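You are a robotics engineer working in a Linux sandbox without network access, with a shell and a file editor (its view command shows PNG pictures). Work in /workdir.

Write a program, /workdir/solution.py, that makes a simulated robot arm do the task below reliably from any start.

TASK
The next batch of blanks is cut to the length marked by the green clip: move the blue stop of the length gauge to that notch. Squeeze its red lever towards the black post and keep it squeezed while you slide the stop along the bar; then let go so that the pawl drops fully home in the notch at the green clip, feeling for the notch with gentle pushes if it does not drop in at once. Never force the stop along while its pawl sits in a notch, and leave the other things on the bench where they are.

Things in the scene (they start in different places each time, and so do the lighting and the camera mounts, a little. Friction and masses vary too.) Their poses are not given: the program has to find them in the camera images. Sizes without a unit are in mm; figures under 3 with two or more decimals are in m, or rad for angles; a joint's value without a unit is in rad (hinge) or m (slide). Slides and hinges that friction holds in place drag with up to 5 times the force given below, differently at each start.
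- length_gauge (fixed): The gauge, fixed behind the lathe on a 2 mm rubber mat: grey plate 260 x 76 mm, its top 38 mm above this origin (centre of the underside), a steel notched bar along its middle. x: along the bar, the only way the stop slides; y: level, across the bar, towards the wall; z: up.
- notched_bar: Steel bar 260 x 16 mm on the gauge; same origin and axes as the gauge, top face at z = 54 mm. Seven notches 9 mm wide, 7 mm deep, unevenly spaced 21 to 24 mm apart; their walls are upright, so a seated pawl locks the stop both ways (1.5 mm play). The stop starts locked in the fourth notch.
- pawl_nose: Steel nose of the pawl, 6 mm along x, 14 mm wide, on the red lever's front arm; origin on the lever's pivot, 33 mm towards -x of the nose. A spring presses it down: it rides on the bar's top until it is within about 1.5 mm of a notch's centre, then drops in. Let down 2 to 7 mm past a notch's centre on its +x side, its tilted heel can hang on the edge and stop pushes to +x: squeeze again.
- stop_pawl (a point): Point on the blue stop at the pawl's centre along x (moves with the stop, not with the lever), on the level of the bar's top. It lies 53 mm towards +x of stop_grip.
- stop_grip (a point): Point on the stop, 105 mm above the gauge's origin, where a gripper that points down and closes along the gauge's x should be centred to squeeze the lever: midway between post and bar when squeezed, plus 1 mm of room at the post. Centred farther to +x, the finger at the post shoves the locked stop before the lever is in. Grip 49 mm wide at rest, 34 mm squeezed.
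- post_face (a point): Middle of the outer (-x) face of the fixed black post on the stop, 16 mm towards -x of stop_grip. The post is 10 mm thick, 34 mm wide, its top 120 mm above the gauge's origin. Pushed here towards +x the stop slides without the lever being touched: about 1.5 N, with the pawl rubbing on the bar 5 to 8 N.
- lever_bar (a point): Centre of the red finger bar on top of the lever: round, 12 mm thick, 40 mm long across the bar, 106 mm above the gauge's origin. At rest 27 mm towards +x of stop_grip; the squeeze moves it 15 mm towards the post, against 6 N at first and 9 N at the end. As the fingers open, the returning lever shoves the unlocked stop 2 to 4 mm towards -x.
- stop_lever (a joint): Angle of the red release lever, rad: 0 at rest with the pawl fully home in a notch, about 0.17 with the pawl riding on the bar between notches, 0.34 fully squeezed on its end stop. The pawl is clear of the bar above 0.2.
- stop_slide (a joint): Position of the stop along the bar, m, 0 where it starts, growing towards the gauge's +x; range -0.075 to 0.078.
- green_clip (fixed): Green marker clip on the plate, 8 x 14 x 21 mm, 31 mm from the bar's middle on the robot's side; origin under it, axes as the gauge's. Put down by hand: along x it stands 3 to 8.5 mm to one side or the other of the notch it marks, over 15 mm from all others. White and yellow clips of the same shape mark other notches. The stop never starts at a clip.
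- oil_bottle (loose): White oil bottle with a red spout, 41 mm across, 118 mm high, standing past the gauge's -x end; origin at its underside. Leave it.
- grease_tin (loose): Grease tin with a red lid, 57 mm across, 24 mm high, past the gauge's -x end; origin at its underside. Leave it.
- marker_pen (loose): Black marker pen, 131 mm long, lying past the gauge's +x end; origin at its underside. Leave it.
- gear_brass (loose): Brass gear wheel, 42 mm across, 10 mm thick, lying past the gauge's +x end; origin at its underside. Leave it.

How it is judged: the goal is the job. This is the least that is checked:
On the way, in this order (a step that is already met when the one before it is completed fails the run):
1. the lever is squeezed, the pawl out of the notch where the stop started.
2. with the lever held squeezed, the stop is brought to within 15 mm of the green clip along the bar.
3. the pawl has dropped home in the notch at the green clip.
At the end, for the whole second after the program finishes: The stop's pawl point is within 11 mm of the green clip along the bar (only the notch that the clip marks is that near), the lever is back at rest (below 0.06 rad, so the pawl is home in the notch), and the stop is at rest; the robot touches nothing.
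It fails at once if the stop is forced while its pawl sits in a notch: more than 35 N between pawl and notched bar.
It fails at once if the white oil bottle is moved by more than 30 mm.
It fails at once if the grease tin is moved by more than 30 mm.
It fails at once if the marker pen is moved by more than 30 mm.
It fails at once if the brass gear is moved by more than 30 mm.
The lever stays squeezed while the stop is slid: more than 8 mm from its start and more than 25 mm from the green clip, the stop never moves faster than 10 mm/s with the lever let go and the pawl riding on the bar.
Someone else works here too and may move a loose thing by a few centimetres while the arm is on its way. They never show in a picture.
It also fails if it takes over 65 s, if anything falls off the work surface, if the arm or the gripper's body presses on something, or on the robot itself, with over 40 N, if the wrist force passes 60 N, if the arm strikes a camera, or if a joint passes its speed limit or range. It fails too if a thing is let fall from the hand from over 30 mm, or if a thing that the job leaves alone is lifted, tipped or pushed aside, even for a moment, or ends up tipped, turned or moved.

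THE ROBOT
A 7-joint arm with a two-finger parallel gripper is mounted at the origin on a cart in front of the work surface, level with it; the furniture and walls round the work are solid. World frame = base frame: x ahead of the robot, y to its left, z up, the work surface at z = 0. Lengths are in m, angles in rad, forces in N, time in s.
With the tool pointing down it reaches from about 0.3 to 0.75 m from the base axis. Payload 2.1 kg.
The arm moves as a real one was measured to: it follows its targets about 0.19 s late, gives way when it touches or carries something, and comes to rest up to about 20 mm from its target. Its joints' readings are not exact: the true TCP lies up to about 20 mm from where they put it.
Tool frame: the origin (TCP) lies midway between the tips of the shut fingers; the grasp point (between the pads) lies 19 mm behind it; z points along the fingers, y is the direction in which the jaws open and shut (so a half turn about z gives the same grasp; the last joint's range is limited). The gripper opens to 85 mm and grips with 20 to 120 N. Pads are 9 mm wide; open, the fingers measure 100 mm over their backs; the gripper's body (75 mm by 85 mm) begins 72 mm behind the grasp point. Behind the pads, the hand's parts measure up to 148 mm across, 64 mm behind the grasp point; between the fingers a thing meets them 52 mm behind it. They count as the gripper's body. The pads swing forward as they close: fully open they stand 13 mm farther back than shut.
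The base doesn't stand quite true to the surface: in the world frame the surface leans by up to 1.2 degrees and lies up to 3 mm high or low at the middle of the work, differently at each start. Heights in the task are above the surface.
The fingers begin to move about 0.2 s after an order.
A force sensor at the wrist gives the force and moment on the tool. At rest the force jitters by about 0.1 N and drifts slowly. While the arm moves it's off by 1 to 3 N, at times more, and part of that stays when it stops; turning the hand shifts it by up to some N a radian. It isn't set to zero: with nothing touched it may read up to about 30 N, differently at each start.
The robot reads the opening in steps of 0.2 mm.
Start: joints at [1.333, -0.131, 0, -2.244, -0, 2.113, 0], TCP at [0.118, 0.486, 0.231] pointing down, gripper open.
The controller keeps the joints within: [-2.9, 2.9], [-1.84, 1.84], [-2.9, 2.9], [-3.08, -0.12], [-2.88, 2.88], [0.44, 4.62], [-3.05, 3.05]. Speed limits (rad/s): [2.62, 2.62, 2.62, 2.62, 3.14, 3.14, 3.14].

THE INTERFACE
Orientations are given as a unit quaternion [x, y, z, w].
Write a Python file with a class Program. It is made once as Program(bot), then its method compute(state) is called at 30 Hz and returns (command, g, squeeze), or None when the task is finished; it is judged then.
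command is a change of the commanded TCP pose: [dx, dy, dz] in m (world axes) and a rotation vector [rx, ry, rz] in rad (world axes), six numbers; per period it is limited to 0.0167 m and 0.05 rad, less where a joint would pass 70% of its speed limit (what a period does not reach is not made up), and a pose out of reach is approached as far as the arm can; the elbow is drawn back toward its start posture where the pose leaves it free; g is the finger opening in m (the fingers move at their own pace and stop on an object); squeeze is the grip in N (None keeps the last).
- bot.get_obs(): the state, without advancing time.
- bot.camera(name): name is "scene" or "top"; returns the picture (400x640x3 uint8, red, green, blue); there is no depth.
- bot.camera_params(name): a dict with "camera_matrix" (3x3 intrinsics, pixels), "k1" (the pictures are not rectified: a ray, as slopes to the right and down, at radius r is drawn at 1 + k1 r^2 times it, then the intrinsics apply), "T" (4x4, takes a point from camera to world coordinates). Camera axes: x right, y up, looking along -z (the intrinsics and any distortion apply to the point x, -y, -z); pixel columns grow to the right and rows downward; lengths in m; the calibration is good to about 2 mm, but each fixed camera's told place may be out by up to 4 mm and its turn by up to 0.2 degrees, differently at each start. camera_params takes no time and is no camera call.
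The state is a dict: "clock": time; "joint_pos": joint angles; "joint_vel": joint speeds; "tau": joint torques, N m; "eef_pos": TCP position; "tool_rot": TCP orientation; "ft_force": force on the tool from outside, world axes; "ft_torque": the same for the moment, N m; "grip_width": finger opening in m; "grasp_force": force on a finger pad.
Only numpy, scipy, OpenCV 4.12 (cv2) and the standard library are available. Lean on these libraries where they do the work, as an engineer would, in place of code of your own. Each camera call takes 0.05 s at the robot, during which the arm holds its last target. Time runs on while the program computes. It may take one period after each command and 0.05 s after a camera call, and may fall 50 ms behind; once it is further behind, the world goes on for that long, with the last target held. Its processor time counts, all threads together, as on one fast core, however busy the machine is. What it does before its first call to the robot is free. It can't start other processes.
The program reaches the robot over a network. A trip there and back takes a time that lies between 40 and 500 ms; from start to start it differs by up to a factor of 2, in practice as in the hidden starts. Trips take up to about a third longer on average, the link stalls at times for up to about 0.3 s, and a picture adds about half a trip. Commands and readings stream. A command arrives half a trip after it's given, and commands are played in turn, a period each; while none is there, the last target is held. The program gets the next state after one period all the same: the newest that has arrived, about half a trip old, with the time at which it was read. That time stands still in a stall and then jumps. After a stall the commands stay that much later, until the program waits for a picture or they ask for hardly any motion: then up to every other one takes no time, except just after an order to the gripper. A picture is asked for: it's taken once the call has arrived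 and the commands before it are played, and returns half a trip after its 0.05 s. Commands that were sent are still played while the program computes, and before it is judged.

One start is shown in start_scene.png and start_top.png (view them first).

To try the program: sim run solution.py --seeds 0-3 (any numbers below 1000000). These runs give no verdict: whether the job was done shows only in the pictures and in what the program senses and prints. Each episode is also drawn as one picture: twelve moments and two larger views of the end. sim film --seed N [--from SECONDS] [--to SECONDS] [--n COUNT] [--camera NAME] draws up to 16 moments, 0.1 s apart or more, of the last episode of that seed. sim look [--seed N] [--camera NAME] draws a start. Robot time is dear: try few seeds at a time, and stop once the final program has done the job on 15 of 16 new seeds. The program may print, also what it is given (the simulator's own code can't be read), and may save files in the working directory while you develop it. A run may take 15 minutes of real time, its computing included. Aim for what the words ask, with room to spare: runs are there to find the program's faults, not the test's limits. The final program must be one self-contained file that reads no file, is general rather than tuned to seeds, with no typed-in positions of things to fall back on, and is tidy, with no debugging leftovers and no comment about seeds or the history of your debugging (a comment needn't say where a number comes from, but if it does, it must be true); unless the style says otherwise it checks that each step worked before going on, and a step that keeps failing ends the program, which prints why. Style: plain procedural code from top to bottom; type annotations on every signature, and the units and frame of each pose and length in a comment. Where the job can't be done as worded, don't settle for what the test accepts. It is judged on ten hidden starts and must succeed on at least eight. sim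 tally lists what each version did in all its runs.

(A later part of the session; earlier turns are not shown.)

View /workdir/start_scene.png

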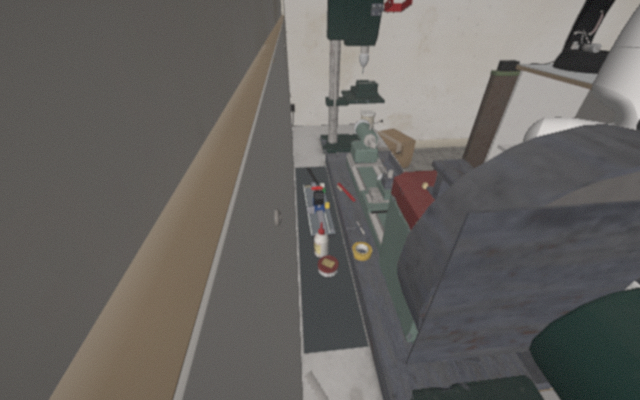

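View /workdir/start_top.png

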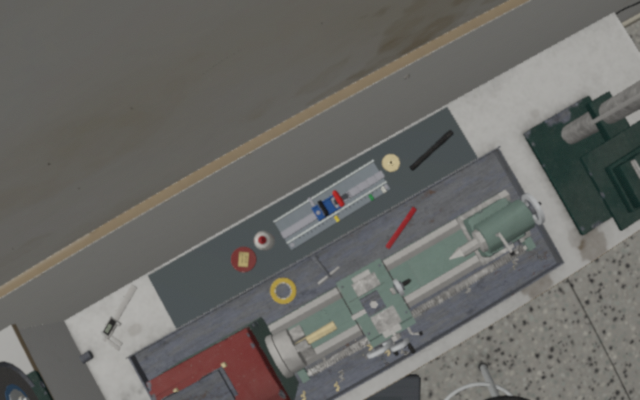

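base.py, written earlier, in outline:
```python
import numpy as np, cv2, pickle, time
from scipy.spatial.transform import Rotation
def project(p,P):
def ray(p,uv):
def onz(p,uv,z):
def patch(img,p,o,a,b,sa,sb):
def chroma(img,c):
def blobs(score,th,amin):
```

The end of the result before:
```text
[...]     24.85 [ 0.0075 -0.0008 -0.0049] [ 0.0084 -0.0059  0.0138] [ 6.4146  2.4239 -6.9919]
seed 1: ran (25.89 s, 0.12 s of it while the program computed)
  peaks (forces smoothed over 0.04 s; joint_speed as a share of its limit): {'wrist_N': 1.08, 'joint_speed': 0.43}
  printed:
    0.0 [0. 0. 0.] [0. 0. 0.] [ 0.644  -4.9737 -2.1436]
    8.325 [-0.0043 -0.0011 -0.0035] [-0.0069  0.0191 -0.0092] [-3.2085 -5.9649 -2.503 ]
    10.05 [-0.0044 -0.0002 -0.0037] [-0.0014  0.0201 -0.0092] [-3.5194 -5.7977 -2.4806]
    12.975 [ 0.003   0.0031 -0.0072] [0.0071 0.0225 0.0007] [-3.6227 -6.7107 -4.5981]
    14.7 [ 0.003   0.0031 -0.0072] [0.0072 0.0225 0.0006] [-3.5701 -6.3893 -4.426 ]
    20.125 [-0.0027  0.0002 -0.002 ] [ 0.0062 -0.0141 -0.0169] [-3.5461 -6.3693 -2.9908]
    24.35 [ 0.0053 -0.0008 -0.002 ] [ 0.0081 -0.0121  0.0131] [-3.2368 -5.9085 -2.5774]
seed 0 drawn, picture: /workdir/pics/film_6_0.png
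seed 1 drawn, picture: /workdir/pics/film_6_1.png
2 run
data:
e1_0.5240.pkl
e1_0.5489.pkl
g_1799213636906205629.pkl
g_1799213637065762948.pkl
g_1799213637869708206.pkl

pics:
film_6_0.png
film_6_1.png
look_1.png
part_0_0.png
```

```bash
cd /workdir; cat > t2.py <<'E'
from base import *
import glob
rows=[]
for f in sorted(glob.glob('data/e1*')):
  d=pickle.load(open(f,'rb')); l=d['gauge'][0]
  for n,S in(('scene',4),('top',3)):
    r=[]
    for pc in d['pics'][1:5]:
        c=project(d['cams'][n],l+.07*UP); h=200//S
        u0,v0=int(c[0]-h),int(c[1]-h)
        im=cv2.resize(pc[n][v0:v0+2*h,u0:u0+2*h],None,fx=S,fy=S,interpolation=cv2.INTER_CUBIC); im=cv2.resize(im,(400,400))
        t=(project(d['cams'][n],pc['st']['eef_pos'])-[u0,v0]+.5)*200/h
        cv2.circle(im,tuple(int(a) for a in t),3,(255,0,255),-1); r.append(im)
    rows.append(np.hstack(r))
cv2.imwrite('v.png',np.vstack(rows)[:,:,::-1])
E
python3 t2.py
```

View /workdir/v.png

View /workdir/pics/film_6_0.png

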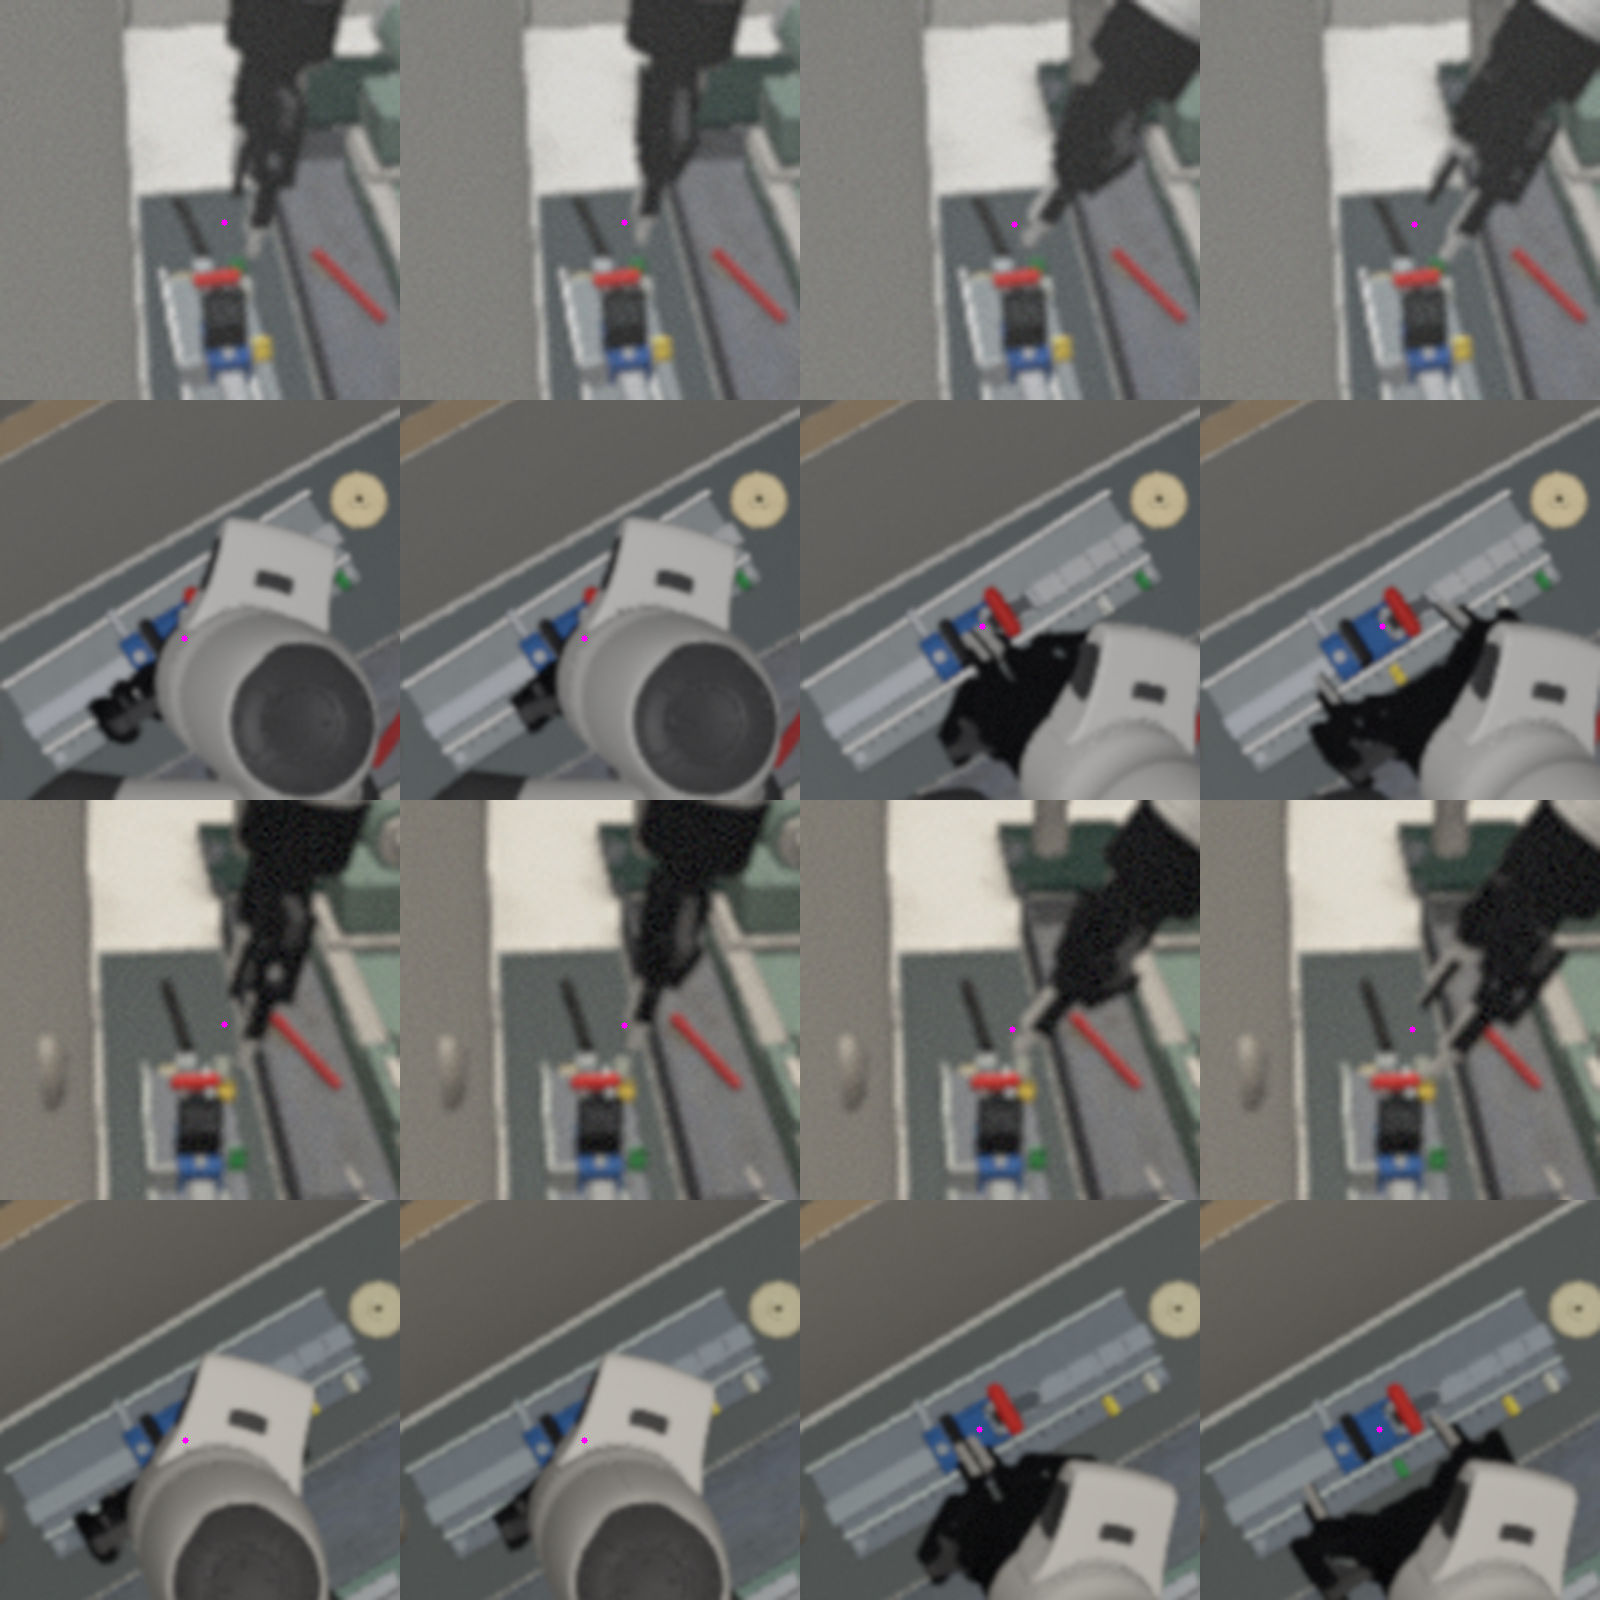

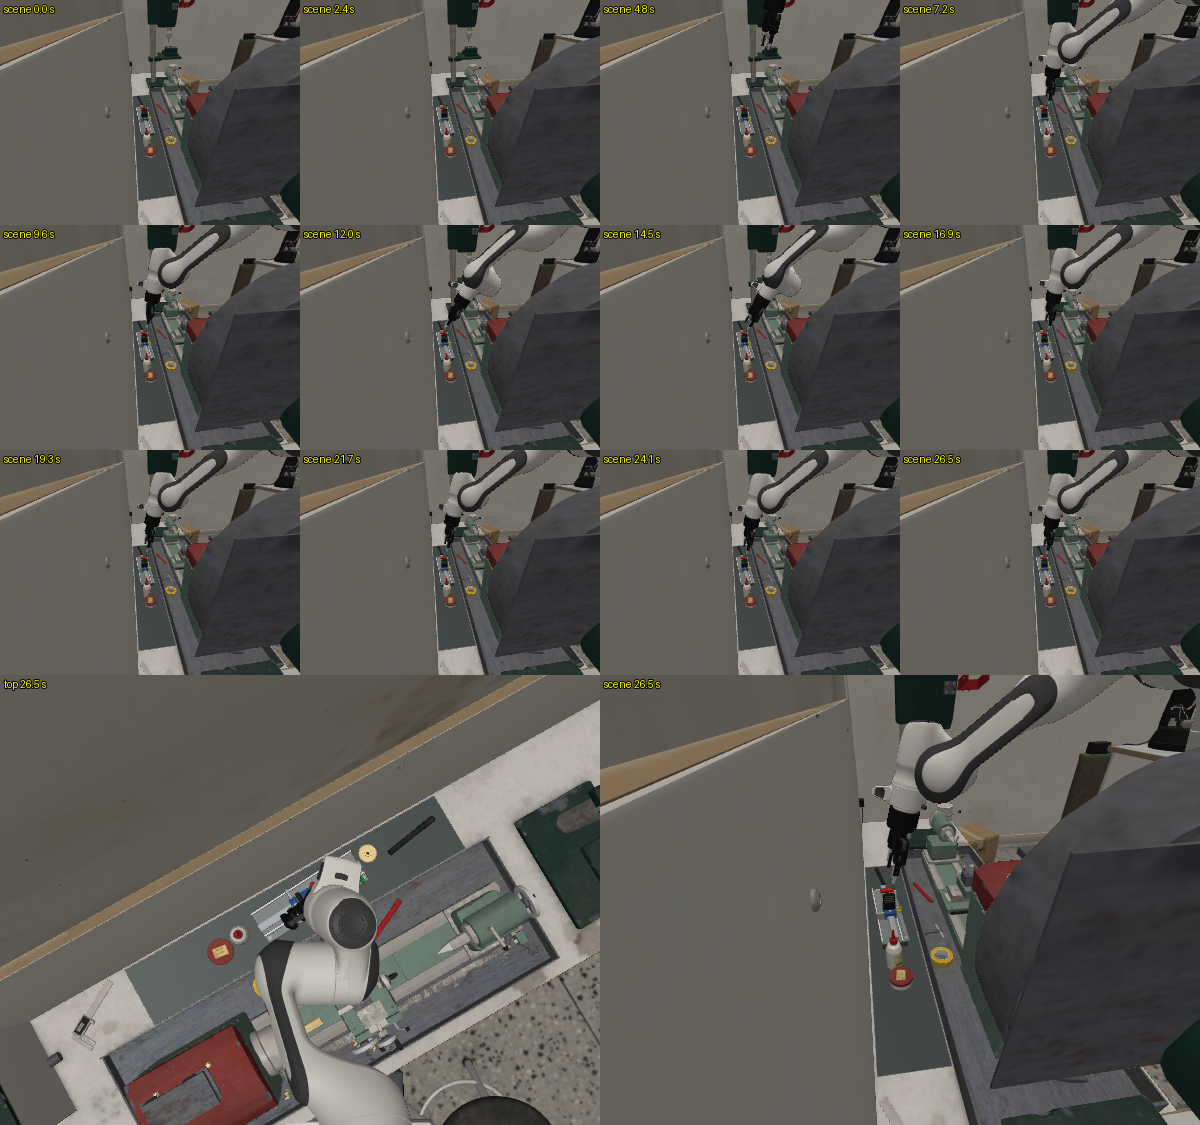

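```bash
cd /workdir; cat > clr.py <<'E'
from base import *
import glob
from scipy.optimize import least_squares
np.set_printoptions(precision=3,suppress=True)
u=np.array([.5,-.866,0]);n=np.array([.866,.5,0])
def fk(q):
    a=[0,0,0,.0825,-.0825,0,.088];d=[.333,0,.316,0,.384,0,0];al=np.pi/2*np.array([0,-1,1,1,-1,1,1]);T=np.eye(4);o=[]
    for i in range(7):
        ca,sa,cq,sq=np.cos(al[i]),np.sin(al[i]),np.cos(q[i]),np.sin(q[i])
        T=T@np.array([[cq,-sq,0,a[i]],[sq*ca,cq*ca,-sa,-sa*d[i]],[sq*sa,cq*sa,ca,ca*d[i]],[0,0,0,1]]);o.append(T)
    return o
d=pickle.load(open('data/e1_0.5240.pkl','rb'))
for pc in d['pics']: print(pc['st']['joint_pos'])
def ik(p,R):
    def r(q):
        T=fk(q)[6]; return np.r_[T[:3,3]+.299*T[:3,2]-p,(Rotation.from_matrix(T[:3,:3])*R.inv()).as_rotvec(),.01*q[2]]
    return least_squares(r,[.3,.3,0,-1.8,0,2.2,0]).x
def box(P,lo,hi):
    Q=np.c_[P@u,P@n,P[:,2]]; return np.linalg.norm(np.maximum(0,np.maximum(lo-Q,Q-hi)),axis=1).min()
th=np.linspace(0,6.28,36)
disc=np.vstack([np.c_[r*np.cos(th),y+0*th,r*np.sin(th)] for y,r in[(-.056,.05),(0,.05),(.04,.053),(.07,.053),(.1,.05),(.125,.04)]])
if __name__=='__main__':
 for U,N,Z,tl in [(.07,.6,.088,(0,5,8,10,15)),(.07,.615,.088,(0,5,8,10,15)),(.15,.53,.19,(35,40)),(.2,.53,.19,(35,40)),(.22,.53,.15,(35,40))]:
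  for t in tl:
    R=Rotation.from_rotvec(u*np.radians(t))*Rotation.from_matrix(np.c_[n,u,-UP]); q=ik(U*u+N*n+Z*UP,R); F=fk(q)
    P=disc@F[4][:3,:3].T+F[4][:3,3]
    pr=np.array([[.083,.041,.06],[.083,.041,.095]])@F[6][:3,:3].T+F[6][:3,3]
    print(U,N,t,q,'head %.3f wall %.3f lowest %.3f'%(box(P,np.array([-.24,.3,0]),np.array([-.019,.467,.305])),.688-(pr@n).max(),P[:,2].min()),'umin %.3f'%(P@u).min())
E
python3 clr.py
```

```text
[ 1.333 -0.128  0.    -2.243  0.     2.113  0.   ]
[ 0.266  0.185 -0.132 -2.083  0.229  2.473 -0.59 ]
[ 0.202  0.185 -0.067 -2.083  0.214  2.476 -0.59 ]
[ 0.074  0.125  0.095 -2.291  0.934  2.852 -1.253]
[ 0.074  0.125  0.095 -2.291  0.934  2.852 -1.254]
[ 0.088  0.202  0.007 -2.065  0.201  2.506 -0.61 ]
[ 0.093  0.202  0.04  -2.07   0.193  2.506 -0.598]
0.07 0.6 0 [ 0.407  0.353  0.    -2.005 -0.     2.359 -0.116] head 0.046 wall 0.005 lowest 0.334 umin -0.069
0.07 0.6 5 [ 0.404  0.304 -0.    -2.109  0.017  2.5   -0.133] head 0.028 wall 0.023 lowest 0.326 umin -0.071
0.07 0.6 8 [ 0.403  0.279 -0.    -2.168  0.032  2.585 -0.146] head 0.018 wall 0.034 lowest 0.320 umin -0.072
0.07 0.6 10 [ 0.403  0.264  0.    -2.205  0.044  2.642 -0.158] head 0.013 wall 0.042 lowest 0.315 umin -0.074
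0.07 0.6 15 [ 0.404  0.235  0.    -2.293  0.089  2.787 -0.199] head 0.000 wall 0.061 lowest 0.302 umin -0.078
0.07 0.615 0 [ 0.41   0.392 -0.    -1.944 -0.     2.336 -0.113] head 0.054 wall -0.010 lowest 0.334 umin -0.069
0.07 0.615 5 [ 0.407  0.341  0.    -2.051  0.016  2.479 -0.129] head 0.034 wall 0.008 lowest 0.326 umin -0.070
0.07 0.615 8 [ 0.406  0.315 -0.    -2.111  0.03   2.565 -0.142] head 0.023 wall 0.019 lowest 0.320 umin -0.072
0.07 0.615 10 [ 0.405  0.3    0.    -2.15   0.041  2.623 -0.152] head 0.015 wall 0.027 lowest 0.315 umin -0.073
0.07 0.615 15 [ 0.407  0.27  -0.    -2.239  0.083  2.768 -0.19 ] head 0.001 wall 0.046 lowest 0.302 umin -0.077
0.15 0.53 35 [ 0.312 -0.169  0.    -2.625  0.96   2.994 -1.129] head 0.090 wall 0.207 lowest 0.342 umin -0.019
0.15 0.53 40 [ 0.342 -0.158  0.    -2.594  1.436  3.024 -1.575] head 0.069 wall 0.226 lowest 0.345 umin 0.009
0.2 0.53 35 [ 0.19  -0.124  0.    -2.555  0.991  2.915 -1.256] head 0.124 wall 0.207 lowest 0.347 umin 0.038
0.2 0.53 40 [ 0.205 -0.121 -0.    -2.546  1.364  2.935 -1.607] head 0.106 wall 0.226 lowest 0.347 umin 0.060
0.22 0.53 35 [ 0.168 -0.002  0.    -2.495  1.248  2.93  -1.536] head 0.114 wall 0.207 lowest 0.320 umin 0.077
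0.22 0.53 40 [ 1.691 -0.388 -1.5   -2.573  1.022  3.257 -1.512] head 0.109 wall 0.226 lowest 0.302 umin 0.075
```

```bash
cd /workdir; cat > plot.py <<'E'
import numpy as np,cv2
COL=[(0,0,220),(0,160,0),(220,0,0),(0,0,0),(160,0,160)]
def plot(t,panels,fn='v.png',W=1500,H=260,tags=None):
    ims=[]
    for name,Y in panels:
        Y=np.array(Y,float).reshape(len(t),-1); im=np.full((H,W,3),255,np.uint8); lo,hi=Y.min(),Y.max()+1e-9
        fx=lambda a:(50+(a-t[0])/(t[-1]-t[0])*(W-60)); fy=lambda a:H-15-(a-lo)/(hi-lo)*(H-35)
        st=10**np.floor(np.log10((hi-lo)/2)); st*=2 if (hi-lo)/st>10 else 1
        for v in np.arange(np.ceil(lo/st)*st,hi,st):
            cv2.line(im,(50,int(fy(v))),(W,int(fy(v))),(225,)*3); cv2.putText(im,'%g'%round(v,5),(2,int(fy(v))+4),0,.4,(0,0,0))
        for v in np.arange(np.ceil(t[0]),t[-1]):
            cv2.line(im,(int(fx(v)),0),(int(fx(v)),H),(225,)*3); cv2.putText(im,'%d'%v,(int(fx(v)),H-2),0,.4,(0,0,0))
        for k in range(Y.shape[1]): cv2.polylines(im,[np.c_[fx(t),fy(Y[:,k])].astype(np.int32)],False,COL[k],1,cv2.LINE_AA)
        cv2.putText(im,name,(60,14),0,.5,(0,0,0)); ims.append(im)
    cv2.imwrite(fn,np.vstack(ims))
E
python3 -c "
from plot import *;from base import *
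d=pickle.load(open('data/e1_0.5240.pkl','rb'));L=d['log'];l,x,y,_=d['gauge'];A=np.c_[x,y,UP]
g=lambda k:np.array([s[k] for s in L]);t=g('clock');m=t>6.5
print(np.unique(np.diff(t).round(3),return_counts=True))
e=(Rotation.from_quat(g('tool_rot'))*Rotation.from_quat(g('cR')).inv()).as_rotvec()@A
plot(t[m],[('x',np.c_[(g('eef_pos')-l)@x,(g('cp')-l)@x][m]*1e3),('err',((g('eef_pos')-g('cp'))@A)[m]*1e3),('rot',e[m]),('F',((g('ft_force')-g('ft_force')[-1])@A)[m]),('w',np.c_[g('grip_width'),g('g')][m]*1e3)])
"
```

View /workdir/v.png

```text
(array([0.   , 0.025, 0.033, 0.042, 0.1  , 0.108, 0.325, 0.333, 0.367,
       0.392, 0.408]), array([  4,  45, 586,  44,   1,   1,   2,   1,   1,   1,   1]))
```

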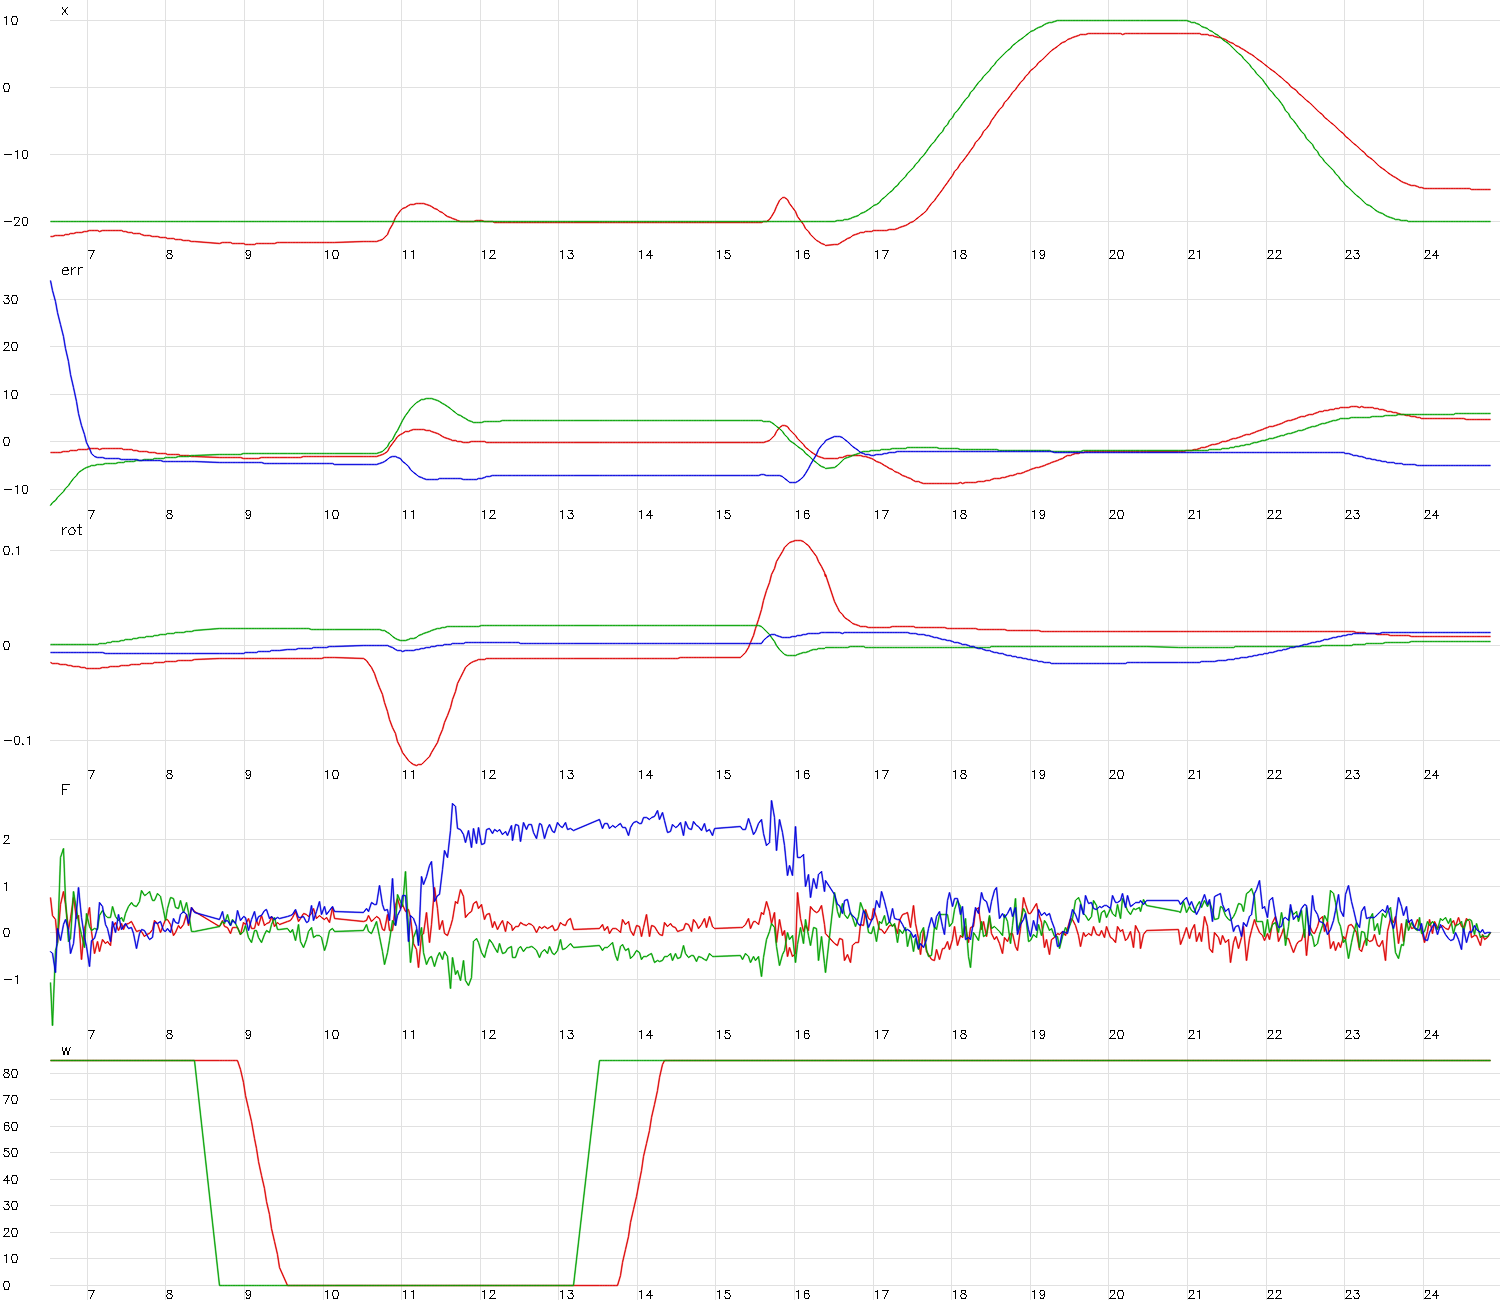

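```bash
cd /workdir; cat > solution.py <<'E'
"""Move the blue stop of the length gauge to the notch marked by the green clip.

The top camera finds the gauge and the fingertips; two touches on the post fix the
hand's height and its place along the bar. The hand then squeezes the lever, slides
the stop to just short of the notch, lets go and pushes the post gently until the
pawl locks. A last picture confirms that the lever is home at the clip.

Units: m, rad, N, s. Frames:
  world  the robot's base frame.
  gauge  x along the bar, y towards the wall, z up; the origin lies under stop_grip's
         starting place, level with the gauge's underside.
"""
from collections import deque
from dataclasses import dataclass, field
from typing import Any, Generator, Optional

import cv2
import numpy as np
from scipy.spatial.transform import Rotation

Command = tuple[np.ndarray, float, float]  # pose change (m, rad; world), opening (m), grip (N)
Steps = Generator[Command, None, Any]

X, Y, Z = np.eye(3)
DT = 1 / 30  # s

# The gauge: m, gauge frame; places along x are relative to stop_grip.
MAT_THICKNESS = 0.002
LEVER_X, LEVER_Z = 0.027, 0.106
POST_FACE_X, POST_X, POST_TOP_Z, POST_MIDDLE_Z = -0.016, -0.011, 0.120, 0.096
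PAWL_X = 0.053
BODY_Z, RAIL_Z = 0.073, 0.046
CLIP_Y, CLIP_Z = -0.031, 0.054
CLIP_OFFSETS = (0.003, 0.0085)  # least and greatest distance from a clip to its notch
NOTCH_PITCH, NOTCH_PITCH_SPREAD = 0.0225, 0.002
SQUEEZED_WIDTH = 0.034

# The hand: m, gauge frame, unless noted.
TRAVEL_Z = 0.45  # world; above the lathe
LOOKOUT = np.array([0.025, -0.080, 0.215])  # fingertips over dark ground, gauge in view
LOOKOUT_LEAN = np.radians(32)  # shows the fingertips to the top camera
WORK_LEAN = np.radians(7)  # keeps the wrist clear of both the wall and the headstock
HOVER_Z, GRIP_Z = 0.155, 0.090  # TCP heights
OPEN_WIDTH, FEEL_WIDTH = 0.085, 0.060
GRIP_FORCE = 45.0  # N

# Control.
LAG_PERIODS = 7  # from a command to the reading that shows it
TRIM_GAIN = 2.0  # 1/s
TOUCH_FORCE = 4.0  # N
PAWL_RUB_FORCE = 10.5  # N; more than the riding pawl can add to the slide's drag
PUSH_FORCE_LIMIT = 21.0  # N
BLOCKED_FORCE = 18.0  # N; ends a guarded move
AIM_SHORT = 0.002  # m; the pawl is let down on the notch's -x side
ATTEMPTS = 3


class StepFailed(Exception):
    """A step did not work; the message says why."""


@dataclass
class Frame:
    """The gauge frame in the world."""
    origin: np.ndarray  # m, world
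    axes: np.ndarray  # columns: the gauge's x, y, z in the world


@dataclass
class Arm:
    """The newest reading and what the arm has been told."""
    bot: Any
    state: dict
    goal: np.ndarray  # m, world: where the TCP should read
    rot: Rotation  # commanded tool orientation, world
    trim: np.ndarray = field(default_factory=lambda: np.zeros(3))  # m, world: target minus goal
    past_goals: deque = field(default_factory=lambda: deque(maxlen=LAG_PERIODS))
    forces: deque = field(default_factory=lambda: deque(maxlen=8))  # N, world
    fresh: bool = True  # False while the link stalls
    opening: float = OPEN_WIDTH  # m


# ---------------------------------------------------------------- geometry

def to_world(frame: Frame, point: np.ndarray) -> np.ndarray:
    """Points from the gauge frame to the world, m."""
    return frame.origin + point @ frame.axes.T


def to_gauge(frame: Frame, point: np.ndarray) -> np.ndarray:
    """A point from the world to the gauge frame, m."""
    return (point - frame.origin) @ frame.axes


def level_axes(heading: float) -> np.ndarray:
    """Level axes (columns, world) whose x has this heading, rad."""
    return Rotation.from_rotvec(heading * Z).as_matrix()


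def tool_rotation(frame: Frame, lean: float) -> Rotation:
    """Tool orientation (world): jaws closing along the frame's x, wrist leaning to -y by lean, rad."""
    return Rotation.from_matrix(frame.axes) * Rotation.from_rotvec(lean * X) * Rotation.from_matrix([Y, X, -Z])


# ---------------------------------------------------------------- vision

def pixel_to_world(camera: dict, pixel: np.ndarray, height: float) -> np.ndarray:
    """The point (m, world) seen at a pixel, given its height above the gauge's origin, m."""
    right, down = cv2.undistortPoints(pixel.reshape(1, 1, 2), camera["camera_matrix"],
                                      np.array([camera["k1"], 0, 0, 0])).ravel()
    eye, ray = camera["T"][:3, 3], camera["T"][:3, :3] @ [right, -down, -1]
    return eye + ray * (height + MAT_THICKNESS - eye[2]) / ray[2]


def rectify(image: np.ndarray, camera: dict, frame: Frame, xs: np.ndarray, ys: np.ndarray,
            z: float) -> np.ndarray:
    """The image sampled on a level grid: columns xs, rows ys, height z (m, in frame)."""
    grid = to_world(frame, np.stack(np.broadcast_arrays(xs[None, :], ys[:, None], z), axis=-1))
    seen = (grid - camera["T"][:3, 3]) @ camera["T"][:3, :3] * [1, -1, -1]
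    slopes = seen[..., :2] / seen[..., 2:]
    slopes *= 1 + camera["k1"] * (slopes ** 2).sum(axis=-1, keepdims=True)
    pixels = slopes * np.diag(camera["camera_matrix"])[:2] + camera["camera_matrix"][:2, 2]
    return cv2.remap(image.astype(np.float32), pixels.astype(np.float32), None, cv2.INTER_LINEAR)


def colour_blobs(image: np.ndarray, camera: dict, channel: int, purity: float, min_pixels: int,
                 height: float) -> list[np.ndarray]:
    """Centres (m, world) of the patches where one channel dominates, taken to lie at height, m."""
    rgb = image.astype(np.float32)
    score = (rgb[..., channel] - np.delete(rgb, channel, axis=2).max(axis=2)) / (rgb[..., channel] + 20)
    count, labels, stats, _ = cv2.connectedComponentsWithStats((score > purity).astype(np.uint8))
    centres = []
    for label in range(1, count):
        if stats[label, cv2.CC_STAT_AREA] >= min_pixels:
            rows, cols = np.nonzero(labels == label)
            pixel = np.average(np.c_[cols, rows], axis=0, weights=score[rows, cols] - 0.7 * purity)
            centres.append(pixel_to_world(camera, pixel, height))
    return centres


def find_stop(image: np.ndarray, camera: dict) -> tuple[np.ndarray, np.ndarray]:
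    """The stop's blue body and the red lever bar next to it, m, world."""
    bodies = colour_blobs(image, camera, 2, 0.25, 15, BODY_Z)
    levers = colour_blobs(image, camera, 0, 0.35, 40, LEVER_Z)
    pairs = [(body, lever) for body in bodies for lever in levers if np.linalg.norm((lever - body)[:2]) < 0.06]
    if not pairs:
        raise StepFailed("the blue stop with its red lever is not in the top picture")
    return min(pairs, key=lambda pair: np.linalg.norm(pair[1] - pair[0]))


def find_gauge(image: np.ndarray, camera: dict) -> Frame:
    """The gauge frame: placed by the lever, turned to where the rails' edges are sharpest."""
    body, lever = find_stop(image, camera)
    foot = np.r_[lever[:2], MAT_THICKNESS]  # m, world
    grey = image.mean(axis=2, dtype=np.float32)
    xs, ys = np.arange(-0.135, 0.100, 0.002), np.arange(-0.046, 0.046, 0.001)  # m, from the lever
    headings = np.arctan2(lever[1] - body[1], lever[0] - body[0]) + np.radians(np.arange(-12, 12, 0.25))
    profiles = [rectify(grey, camera, Frame(foot, level_axes(h)), xs, ys, RAIL_Z).mean(axis=1) for h in headings]
    axes = level_axes(headings[np.argmax((np.diff(profiles) ** 2).sum(axis=1))])
    return Frame(foot - LEVER_X * axes[:, 0], axes)


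def find_clip(image: np.ndarray, camera: dict, frame: Frame) -> float:
    """The slide (m along x, 0 at the start) that would put the pawl level with the green clip."""
    spots = [to_gauge(frame, spot) for spot in colour_blobs(image, camera, 1, 0.2, 8, CLIP_Z)]
    slides = [x - PAWL_X for x, y, _ in spots if abs(y - CLIP_Y) < 0.010 and abs(x - PAWL_X) < 0.090]
    if len(slides) != 1:
        raise StepFailed(f"expected one green clip on the gauge, saw {len(slides)}")
    return slides[0]


def measure_stop(image: np.ndarray, camera: dict, frame: Frame) -> tuple[float, float]:
    """The stop's slide and the distance from the post's centre to the lever bar, m along x."""
    lever_x = to_gauge(frame, find_stop(image, camera)[1])[0]
    xs = lever_x + np.arange(-0.050, -0.019, 0.00025)
    blue = rectify(image[..., 2], camera, frame, xs, np.arange(-0.010, 0.0101, 0.002), POST_MIDDLE_Z).mean(axis=0)
    post_x = np.average(xs, weights=np.maximum((blue.min() + blue.max()) / 2 - blue, 1e-6))
    return post_x - POST_X, lever_x - post_x


def find_fingertips(image: np.ndarray, background: np.ndarray, camera: dict, state: dict) -> np.ndarray:
    """How far the shut, leaning fingertips are from where the joints put them, m, world (level)."""
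    pointing = Rotation.from_quat(state["tool_rot"]).apply(Z)
    view = Frame(state["eef_pos"], level_axes(np.arctan2(pointing[1], pointing[0])))
    grid = np.arange(-52, 53) * 0.001  # m, from the TCP; x is the way the fingers point
    change = np.abs(image.astype(np.float32) - background).max(axis=2)
    outline = np.clip(rectify(change, camera, view, grid, grid, 0.0) / 40, 0, 1)
    half = 15  # grid cells
    ys, xs = np.mgrid[-half:half + 1, -half:half + 1] * 0.001
    tips = cv2.GaussianBlur(((xs < 0.0045) & (np.abs(ys) < 0.0085)).astype(np.float32), (0, 0), 1.5)
    _, quality, _, (col, row) = cv2.minMaxLoc(cv2.matchTemplate(outline, tips, cv2.TM_CCOEFF_NORMED))
    if quality < 0.6:
        raise StepFailed(f"the fingertips are not in the top picture (best match {quality:.2f})")
    return view.axes @ [grid[col + half], grid[row + half], 0.0]


def likely_notch(clip: float) -> float:
    """The slide of the marked notch that best fits the clip's slide and the notch pitch, m."""
    offsets = np.linspace(*CLIP_OFFSETS, 12)
    places = clip + np.r_[-offsets, offsets]
    misfit = places - NOTCH_PITCH * np.round(places / NOTCH_PITCH)
    return float(np.average(places, weights=np.exp(-0.5 * (misfit / NOTCH_PITCH_SPREAD) ** 2)))


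# ---------------------------------------------------------------- motion

def step(arm: Arm, goal: np.ndarray, rot: Rotation, trimmed: Optional[np.ndarray] = None) -> Command:
    """One period towards goal (m, world) and rot (world).

    The arm's friction is trimmed out along the directions in trimmed (unit columns, world).
    """
    change = goal - arm.goal
    arm.past_goals.append(goal)
    if trimmed is not None and arm.fresh:
        error = np.clip((arm.past_goals[0] - arm.state["eef_pos"]) @ trimmed, -0.006, 0.006)
        trim = np.clip(arm.trim + TRIM_GAIN * DT * trimmed @ error, -0.03, 0.03)
        change, arm.trim = change + trim - arm.trim, trim
    turn = (rot * arm.rot.inv()).as_rotvec()
    arm.goal, arm.rot = goal, rot
    return np.r_[change, turn], arm.opening, GRIP_FORCE


def hold(arm: Arm, duration: float) -> Steps:
    """Keep the target for duration, s."""
    for _ in range(round(duration / DT)):
        yield step(arm, arm.goal, arm.rot)


def wrist_force(arm: Arm, readings: int = 2) -> np.ndarray:
    """The mean of the last force readings, N, world, with the sensor's offset still in it."""
    return np.mean(list(arm.forces)[-readings:], axis=0)


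def check_free(arm: Arm, rest_force: Optional[np.ndarray]) -> None:
    """Fail if the wrist force is far from rest_force (N, world); None checks nothing."""
    if rest_force is not None and np.linalg.norm(wrist_force(arm) - rest_force) > BLOCKED_FORCE:
        raise StepFailed("the hand met unexpected resistance")


def move(arm: Arm, goal: np.ndarray, rot: Rotation, duration: float, trimmed: Optional[np.ndarray] = None,
         rest_force: Optional[np.ndarray] = None) -> Steps:
    """A smooth straight move to goal (m, world) and rot (world) in duration, s."""
    start, start_rot = arm.goal, arm.rot
    turn = (rot * start_rot.inv()).as_rotvec()
    for share in (1 - np.cos(np.linspace(0, np.pi, round(duration / DT) + 1)[1:])) / 2:
        check_free(arm, rest_force)
        yield step(arm, start + share * (goal - start), Rotation.from_rotvec(share * turn) * start_rot, trimmed)


def settle(arm: Arm, trimmed: np.ndarray, tolerance: float, rest_force: Optional[np.ndarray] = None) -> Steps:
    """Trim until the TCP reads within tolerance (m) of the goal along trimmed (unit columns, world)."""
    good = 0
    for _ in range(round(2.5 / DT)):
        error = np.abs((arm.goal - arm.state["eef_pos"]) @ trimmed).max()
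        good = good + 1 if error < tolerance else 0
        if good >= 5:
            return
        check_free(arm, rest_force)
        yield step(arm, arm.goal, arm.rot, trimmed)
    if error > 3 * tolerance:
        raise StepFailed(f"the hand stays {error * 1000:.0f} mm from its goal")


def set_fingers(arm: Arm, width: float, speed: float = 0.15) -> Steps:
    """Take the fingers to width (m) at speed (m/s) and wait until they stand still."""
    for opening in np.linspace(arm.opening, width, int(abs(width - arm.opening) / speed / DT) + 2)[1:]:
        arm.opening = opening
        yield step(arm, arm.goal, arm.rot)
    yield from hold(arm, 0.3)
    widths = deque(maxlen=4)
    while len(widths) < 4 or np.ptp(widths) > 0.0003:
        if arm.fresh:
            widths.append(arm.state["grip_width"])
        yield step(arm, arm.goal, arm.rot)


def push(arm: Arm, frame: Frame, direction: np.ndarray, speed: float, force: float, reach: float,
         rest_force: np.ndarray) -> Steps:
    """Creep along direction (a signed gauge axis) at speed (m/s) until force (N) resists.

    Returns whether that came before the TCP passed reach (m along direction, gauge frame),
    and where the TCP then was (m, gauge frame). rest_force is the free reading, N, world.
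    """
    along, across = frame.axes @ direction, frame.axes[:, direction == 0]
    while True:
        load = (rest_force - wrist_force(arm)) @ along
        place = to_gauge(frame, arm.state["eef_pos"])
        if load > force or place @ direction > reach:
            break
        lead = (arm.goal - arm.state["eef_pos"]) @ along
        if lead > 0.05:
            raise StepFailed("the arm does not follow its target")
        yield step(arm, arm.goal + along * speed * DT * arm.fresh, arm.rot, across if load < 2 else None)
    # The target's lead over the TCP is what presses: take it back.
    lead = (arm.goal + arm.trim - arm.state["eef_pos"]) @ along
    yield from move(arm, arm.goal - lead * along, arm.rot, 0.3)
    arm.goal, arm.trim = arm.goal + (arm.trim @ along) * along, arm.trim - (arm.trim @ along) * along
    return load > force, place


# ---------------------------------------------------------------- the job

def lookout_rotation(frame: Frame) -> Rotation:
    """Tool orientation (world) at the lookout: leaning in the arm's own plane, so the wrist stays straight."""
    place = to_world(frame, LOOKOUT)
    return tool_rotation(Frame(place, level_axes(np.arctan2(-place[0], place[1]))), LOOKOUT_LEAN)


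def travel_to_lookout(arm: Arm, frame: Frame) -> Steps:
    """Back away from the grinder, rise, cross the lathe and come down in front of the gauge."""
    lookout, rot = to_world(frame, LOOKOUT), lookout_rotation(frame)  # m, world
    yield from move(arm, arm.goal + frame.axes @ [0.015, -0.040, 0.030], arm.rot, 0.6)
    yield from move(arm, np.r_[arm.goal[:2], TRAVEL_Z], arm.rot, 1.2)
    arm.opening = 0.0
    yield from move(arm, np.r_[lookout[:2], TRAVEL_Z], tool_rotation(frame, WORK_LEAN), 2.2)
    yield from move(arm, lookout, rot, 1.7)
    yield from hold(arm, 0.6)


def touch_post_top(arm: Arm, frame: Frame) -> Steps:
    """Set the shut fingers down on the post; returns how much too high the TCP reads, m."""
    yield from move(arm, to_world(frame, np.array([POST_X, 0, HOVER_Z])), tool_rotation(frame, WORK_LEAN), 1.5)
    yield from settle(arm, frame.axes, 0.002)
    touched, place = yield from push(arm, frame, -Z, 0.018, TOUCH_FORCE, 0.030 - POST_TOP_Z, wrist_force(arm, 8))
    if not touched:
        raise StepFailed("the fingertips did not meet the top of the post")
    yield from move(arm, arm.goal + 0.012 * Z, arm.rot, 0.4)
    return place[2] - POST_TOP_Z


def straddle(arm: Arm, frame: Frame, slide: float) -> Steps:
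    """Lower the open fingers round the post and lever of the stop at slide, m along x."""
    middle = slide + 0.0085  # m: midway between the post's face and the resting lever's far side
    above = to_world(frame, np.array([middle, 0, POST_TOP_Z + 0.012]))
    arm.opening = OPEN_WIDTH
    yield from move(arm, above, tool_rotation(frame, WORK_LEAN), 0.8 + 7 * np.linalg.norm(above - arm.goal))
    yield from settle(arm, frame.axes, 0.003)
    rest_force = wrist_force(arm, 8)
    yield from move(arm, to_world(frame, np.array([middle, 0, GRIP_Z])), arm.rot, 1.0, frame.axes, rest_force)
    yield from settle(arm, frame.axes, 0.002, rest_force)


def push_post(arm: Arm, frame: Frame, force: float, last_slide: float, rest_force: np.ndarray) -> Steps:
    """Push the post towards +x with the inside of a finger, up to force (N) or last_slide (m).

    Returns whether the stop resisted, and its slide, m along x.
    """
    ahead = arm.state["grip_width"] / 2 + POST_FACE_X  # m from stop_grip to the TCP when touching
    resisted, place = yield from push(arm, frame, X, 0.010, force, last_slide + ahead, rest_force)
    return resisted, place[0] - (arm.state["grip_width"] / 2 + POST_FACE_X)


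def go_along(arm: Arm, frame: Frame, x: float, rest_force: np.ndarray, trimmed: np.ndarray) -> Steps:
    """Take the TCP along the bar to x, m, gauge frame."""
    distance = x - to_gauge(frame, arm.goal)[0]
    yield from move(arm, arm.goal + distance * frame.axes[:, 0], arm.rot, 0.5 + abs(distance) / 0.035,
                    trimmed, rest_force)
    yield from settle(arm, frame.axes[:, :1], 0.001, rest_force)


def squeeze_lever(arm: Arm, frame: Frame, slide: float, rest_force: np.ndarray) -> Steps:
    """Centre the hand on the stop at slide (m along x) and squeeze the lever fully in."""
    yield from go_along(arm, frame, slide, rest_force, frame.axes)
    yield from set_fingers(arm, SQUEEZED_WIDTH - 0.010, 0.05)
    width = arm.state["grip_width"]
    if abs(width - SQUEEZED_WIDTH) > 0.003:
        raise StepFailed(f"the grip is {width * 1000:.1f} mm wide, so the lever is not squeezed")


def shift_stop(arm: Arm, frame: Frame, slide: float, aim: float, clip: float, rest_force: np.ndarray) -> Steps:
    """Carry the stop from slide to aim, let go and feel for the notch near clip (all m along x).

    Returns whether the stop then resists a push, and its slide, m.
    """
    yield from squeeze_lever(arm, frame, slide, rest_force)
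    yield from go_along(arm, frame, aim, rest_force, frame.axes[:, :1])
    drag = abs((wrist_force(arm, 8) - rest_force) @ frame.axes[:, 0])
    yield from set_fingers(arm, FEEL_WIDTH, 0.05)
    force = min(max(drag, 4.0) + PAWL_RUB_FORCE, PUSH_FORCE_LIMIT)
    return (yield from push_post(arm, frame, force, clip + CLIP_OFFSETS[1] + 0.005, wrist_force(arm, 4)))


def withdraw(arm: Arm, frame: Frame) -> Steps:
    """Come off the post, open the fingers and lift them clear of the stop."""
    arm.opening = OPEN_WIDTH
    yield from hold(arm, 0.4)
    yield from move(arm, arm.goal + 0.08 * Z, arm.rot, 1.0)


def set_gauge(arm: Arm) -> Steps:
    """The whole job."""
    camera = arm.bot.camera_params("top")
    background = arm.bot.camera("top")
    seen = find_gauge(background, camera)  # the gauge frame as the camera places it
    clip = find_clip(background, camera, seen)
    start_slide, home_gap = measure_stop(background, camera, seen)
    aim = likely_notch(clip) - AIM_SHORT
    print(f"green clip at {clip * 1000:+.1f} mm, notch expected at {likely_notch(clip) * 1000:+.1f} mm")

    # felt is the gauge frame as the joint readings place it.
    yield from travel_to_lookout(arm, seen)
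    picture = arm.bot.camera("top")
    felt = Frame(seen.origin - find_fingertips(picture, background, camera, arm.state), seen.axes)
    felt.origin += (yield from touch_post_top(arm, felt)) * Z
    yield from straddle(arm, felt, 0.0)
    yield from set_fingers(arm, FEEL_WIDTH + 0.008)
    rest_force = wrist_force(arm, 8)
    touched, slide = yield from push_post(arm, felt, TOUCH_FORCE, 0.012, rest_force)
    if not touched:
        raise StepFailed("the finger did not meet the face of the post")
    felt.origin += slide * felt.axes[:, 0]
    slide = 0.0

    for attempt in range(1, ATTEMPTS + 1):
        locked, slide = yield from shift_stop(arm, felt, slide, aim, clip, rest_force)
        print(f"attempt {attempt}: the stop {'holds' if locked else 'still slides'} at {slide * 1000:+.1f} mm")
        if locked and abs(slide - clip) < 0.0125:
            yield from withdraw(arm, felt)
            yield from move(arm, to_world(felt, LOOKOUT), lookout_rotation(felt), 1.4)
            yield from hold(arm, 0.3)
            seen_slide, gap = measure_stop(arm.bot.camera("top"), camera, seen)
            miss, lever_in = seen_slide - start_slide - clip, home_gap - gap
            print(f"seen: pawl {miss * 1000:+.1f} mm from the clip, lever {lever_in * 1000:.1f} mm from rest")
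            if abs(miss) < 0.011 and lever_in < 0.002:
                print("done: the pawl is home in the notch at the green clip")
                return
            if attempt == ATTEMPTS:
                break
            yield from straddle(arm, felt, slide)
        aim += 0.006 if slide < clip - 0.010 else -0.006
    raise StepFailed(f"the pawl is not home at the green clip after {ATTEMPTS} attempts")


def run(arm: Arm) -> Steps:
    """Do the job; if a step fails, say why and stop pressing on things."""
    try:
        yield from set_gauge(arm)
    except StepFailed as reason:
        print(f"giving up: {reason}")
        yield from move(arm, arm.state["eef_pos"] - arm.trim, arm.rot, 0.3)
        yield from set_fingers(arm, OPEN_WIDTH)


class Program:
    """Plays the job one control period at a time."""

    def __init__(self, bot: Any) -> None:
        state = bot.get_obs()
        self.arm = Arm(bot, state, np.array(state["eef_pos"]), Rotation.from_quat(state["tool_rot"]))
        self.steps = run(self.arm)

    def compute(self, state: dict) -> Optional[Command]:
        self.arm.fresh = state["clock"] > self.arm.state["clock"]
        self.arm.state = state
        self.arm.forces.append(state["ft_force"])
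        return next(self.steps, None)
E
cat > mkdev.sh <<'E'
cat solution.py > dev.py; cat >> dev.py <<'F'

import pickle
_P=Program; _D=dict(log=[],pics=[],calls=[])
def _wrap(n):
    f=globals()[n]
    def g(*a):
        r=f(*a); _D['calls'].append((n,r))
        if n=='find_fingertips': print('tip',(r*1000).round(1))
        return r
    globals()[n]=g
for _n in('find_gauge','find_fingertips','measure_stop','find_clip'): _wrap(_n)
class _B:
    def __init__(s,b): s.b=b
    def get_obs(s): return s.b.get_obs()
    def camera_params(s,n): return s.b.camera_params(n)
    def camera(s,n):
        im=s.b.camera(n); _D['pics'].append((im,_D['log'][-1] if _D['log'] else None)); return im
class Program(_P):
    def __init__(s,bot):
        _D['cam']=bot.camera_params('top'); super().__init__(_B(bot))
    def compute(s,st):
        g=s.steps; names=[]
        while g is not None: names.append(g.gi_code.co_name); g=g.gi_yieldfrom
        _D['log'].append(dict(st,goal=s.arm.goal.copy(),trim=s.arm.trim.copy(),g=s.arm.opening,tag='/'.join(names[2:])))
        r=super().compute(st)
        if r is None:
            _D['calls']=[(n,(v.origin,v.axes) if n=='find_gauge' else v) for n,v in _D['calls']]
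            nm='%.4f'%_D['cam']['T'][0,3]; print('log',nm)
            pickle.dump(_D,open('/workdir/data/r_%s.pkl'%nm,'wb'))
        return r
F
E
cat > show.py <<'E'
import sys,pickle
from plot import *
d=pickle.load(open('data/r_%s.pkl'%sys.argv[1],'rb'));L=d['log'];o,A=d['calls'][0][1]
g=lambda k:np.array([s[k] for s in L]);t=g('clock');m=t>float(sys.argv[2])
last=None
for s in L:
    if s['tag']!=last: print('%.1f %s'%(s['clock'],s['tag']),end=' | '); last=s['tag']
P=(g('eef_pos')-o)@A*1e3; G=(g('goal')-o)@A*1e3; C=G+g('trim')@A*1e3; F=g('ft_force')@A
plot(t[m],[('x',np.c_[P[:,0],G[:,0],C[:,0]][m]),('y',np.clip(np.c_[P[:,1],G[:,1],C[:,1]],-30,40)[m]),('z',np.clip(np.c_[P[:,2],G[:,2],C[:,2]],0,170)[m]),('F',(F-np.median(F[m],0))[m]),('w',np.c_[g('grip_width')*1e3,g('g')*1e3,g('grasp_force')][m])])
E
python3 - <<'E'
import solution as S,geo,pickle,glob
for d in geo.load():
    im,c=d['top'][0],d['top_p'];f=S.find_gauge(im,c);k=S.find_clip(im,c,f);print(k,S.likely_notch(k),S.measure_stop(im,c,f))
E
sh mkdev.sh; sim run dev.py --seeds 0
```

```text
-0.0486944164142106 -0.04399770752822961 (np.float64(-0.00036837992865098104), np.float64(0.03836837992865095))
0.04007055925041995 0.04537371787980603 (np.float64(0.0006064334214940081), np.float64(0.03739356657850599))
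0.07347921464408882 0.06760387582953913 (np.float64(0.0006770473748566735), np.float64(0.03732295262514332))
seed 0: ran (26.06 s, 0.13 s of it while the program computed)
  peaks (forces smoothed over 0.04 s; joint_speed as a share of its limit): {'wrist_N': 9.17, 'joint_speed': 0.38}
  printed:
    green clip at +73.5 mm, notch expected at +67.6 mm
    tip [-7.6  6.3  0. ]
    giving up: the grip is 31.0 mm wide, so the lever is not squeezed
    log 0.5240
seed 0 drawn, picture: /workdir/pics/film_7_0.png
1 run
```

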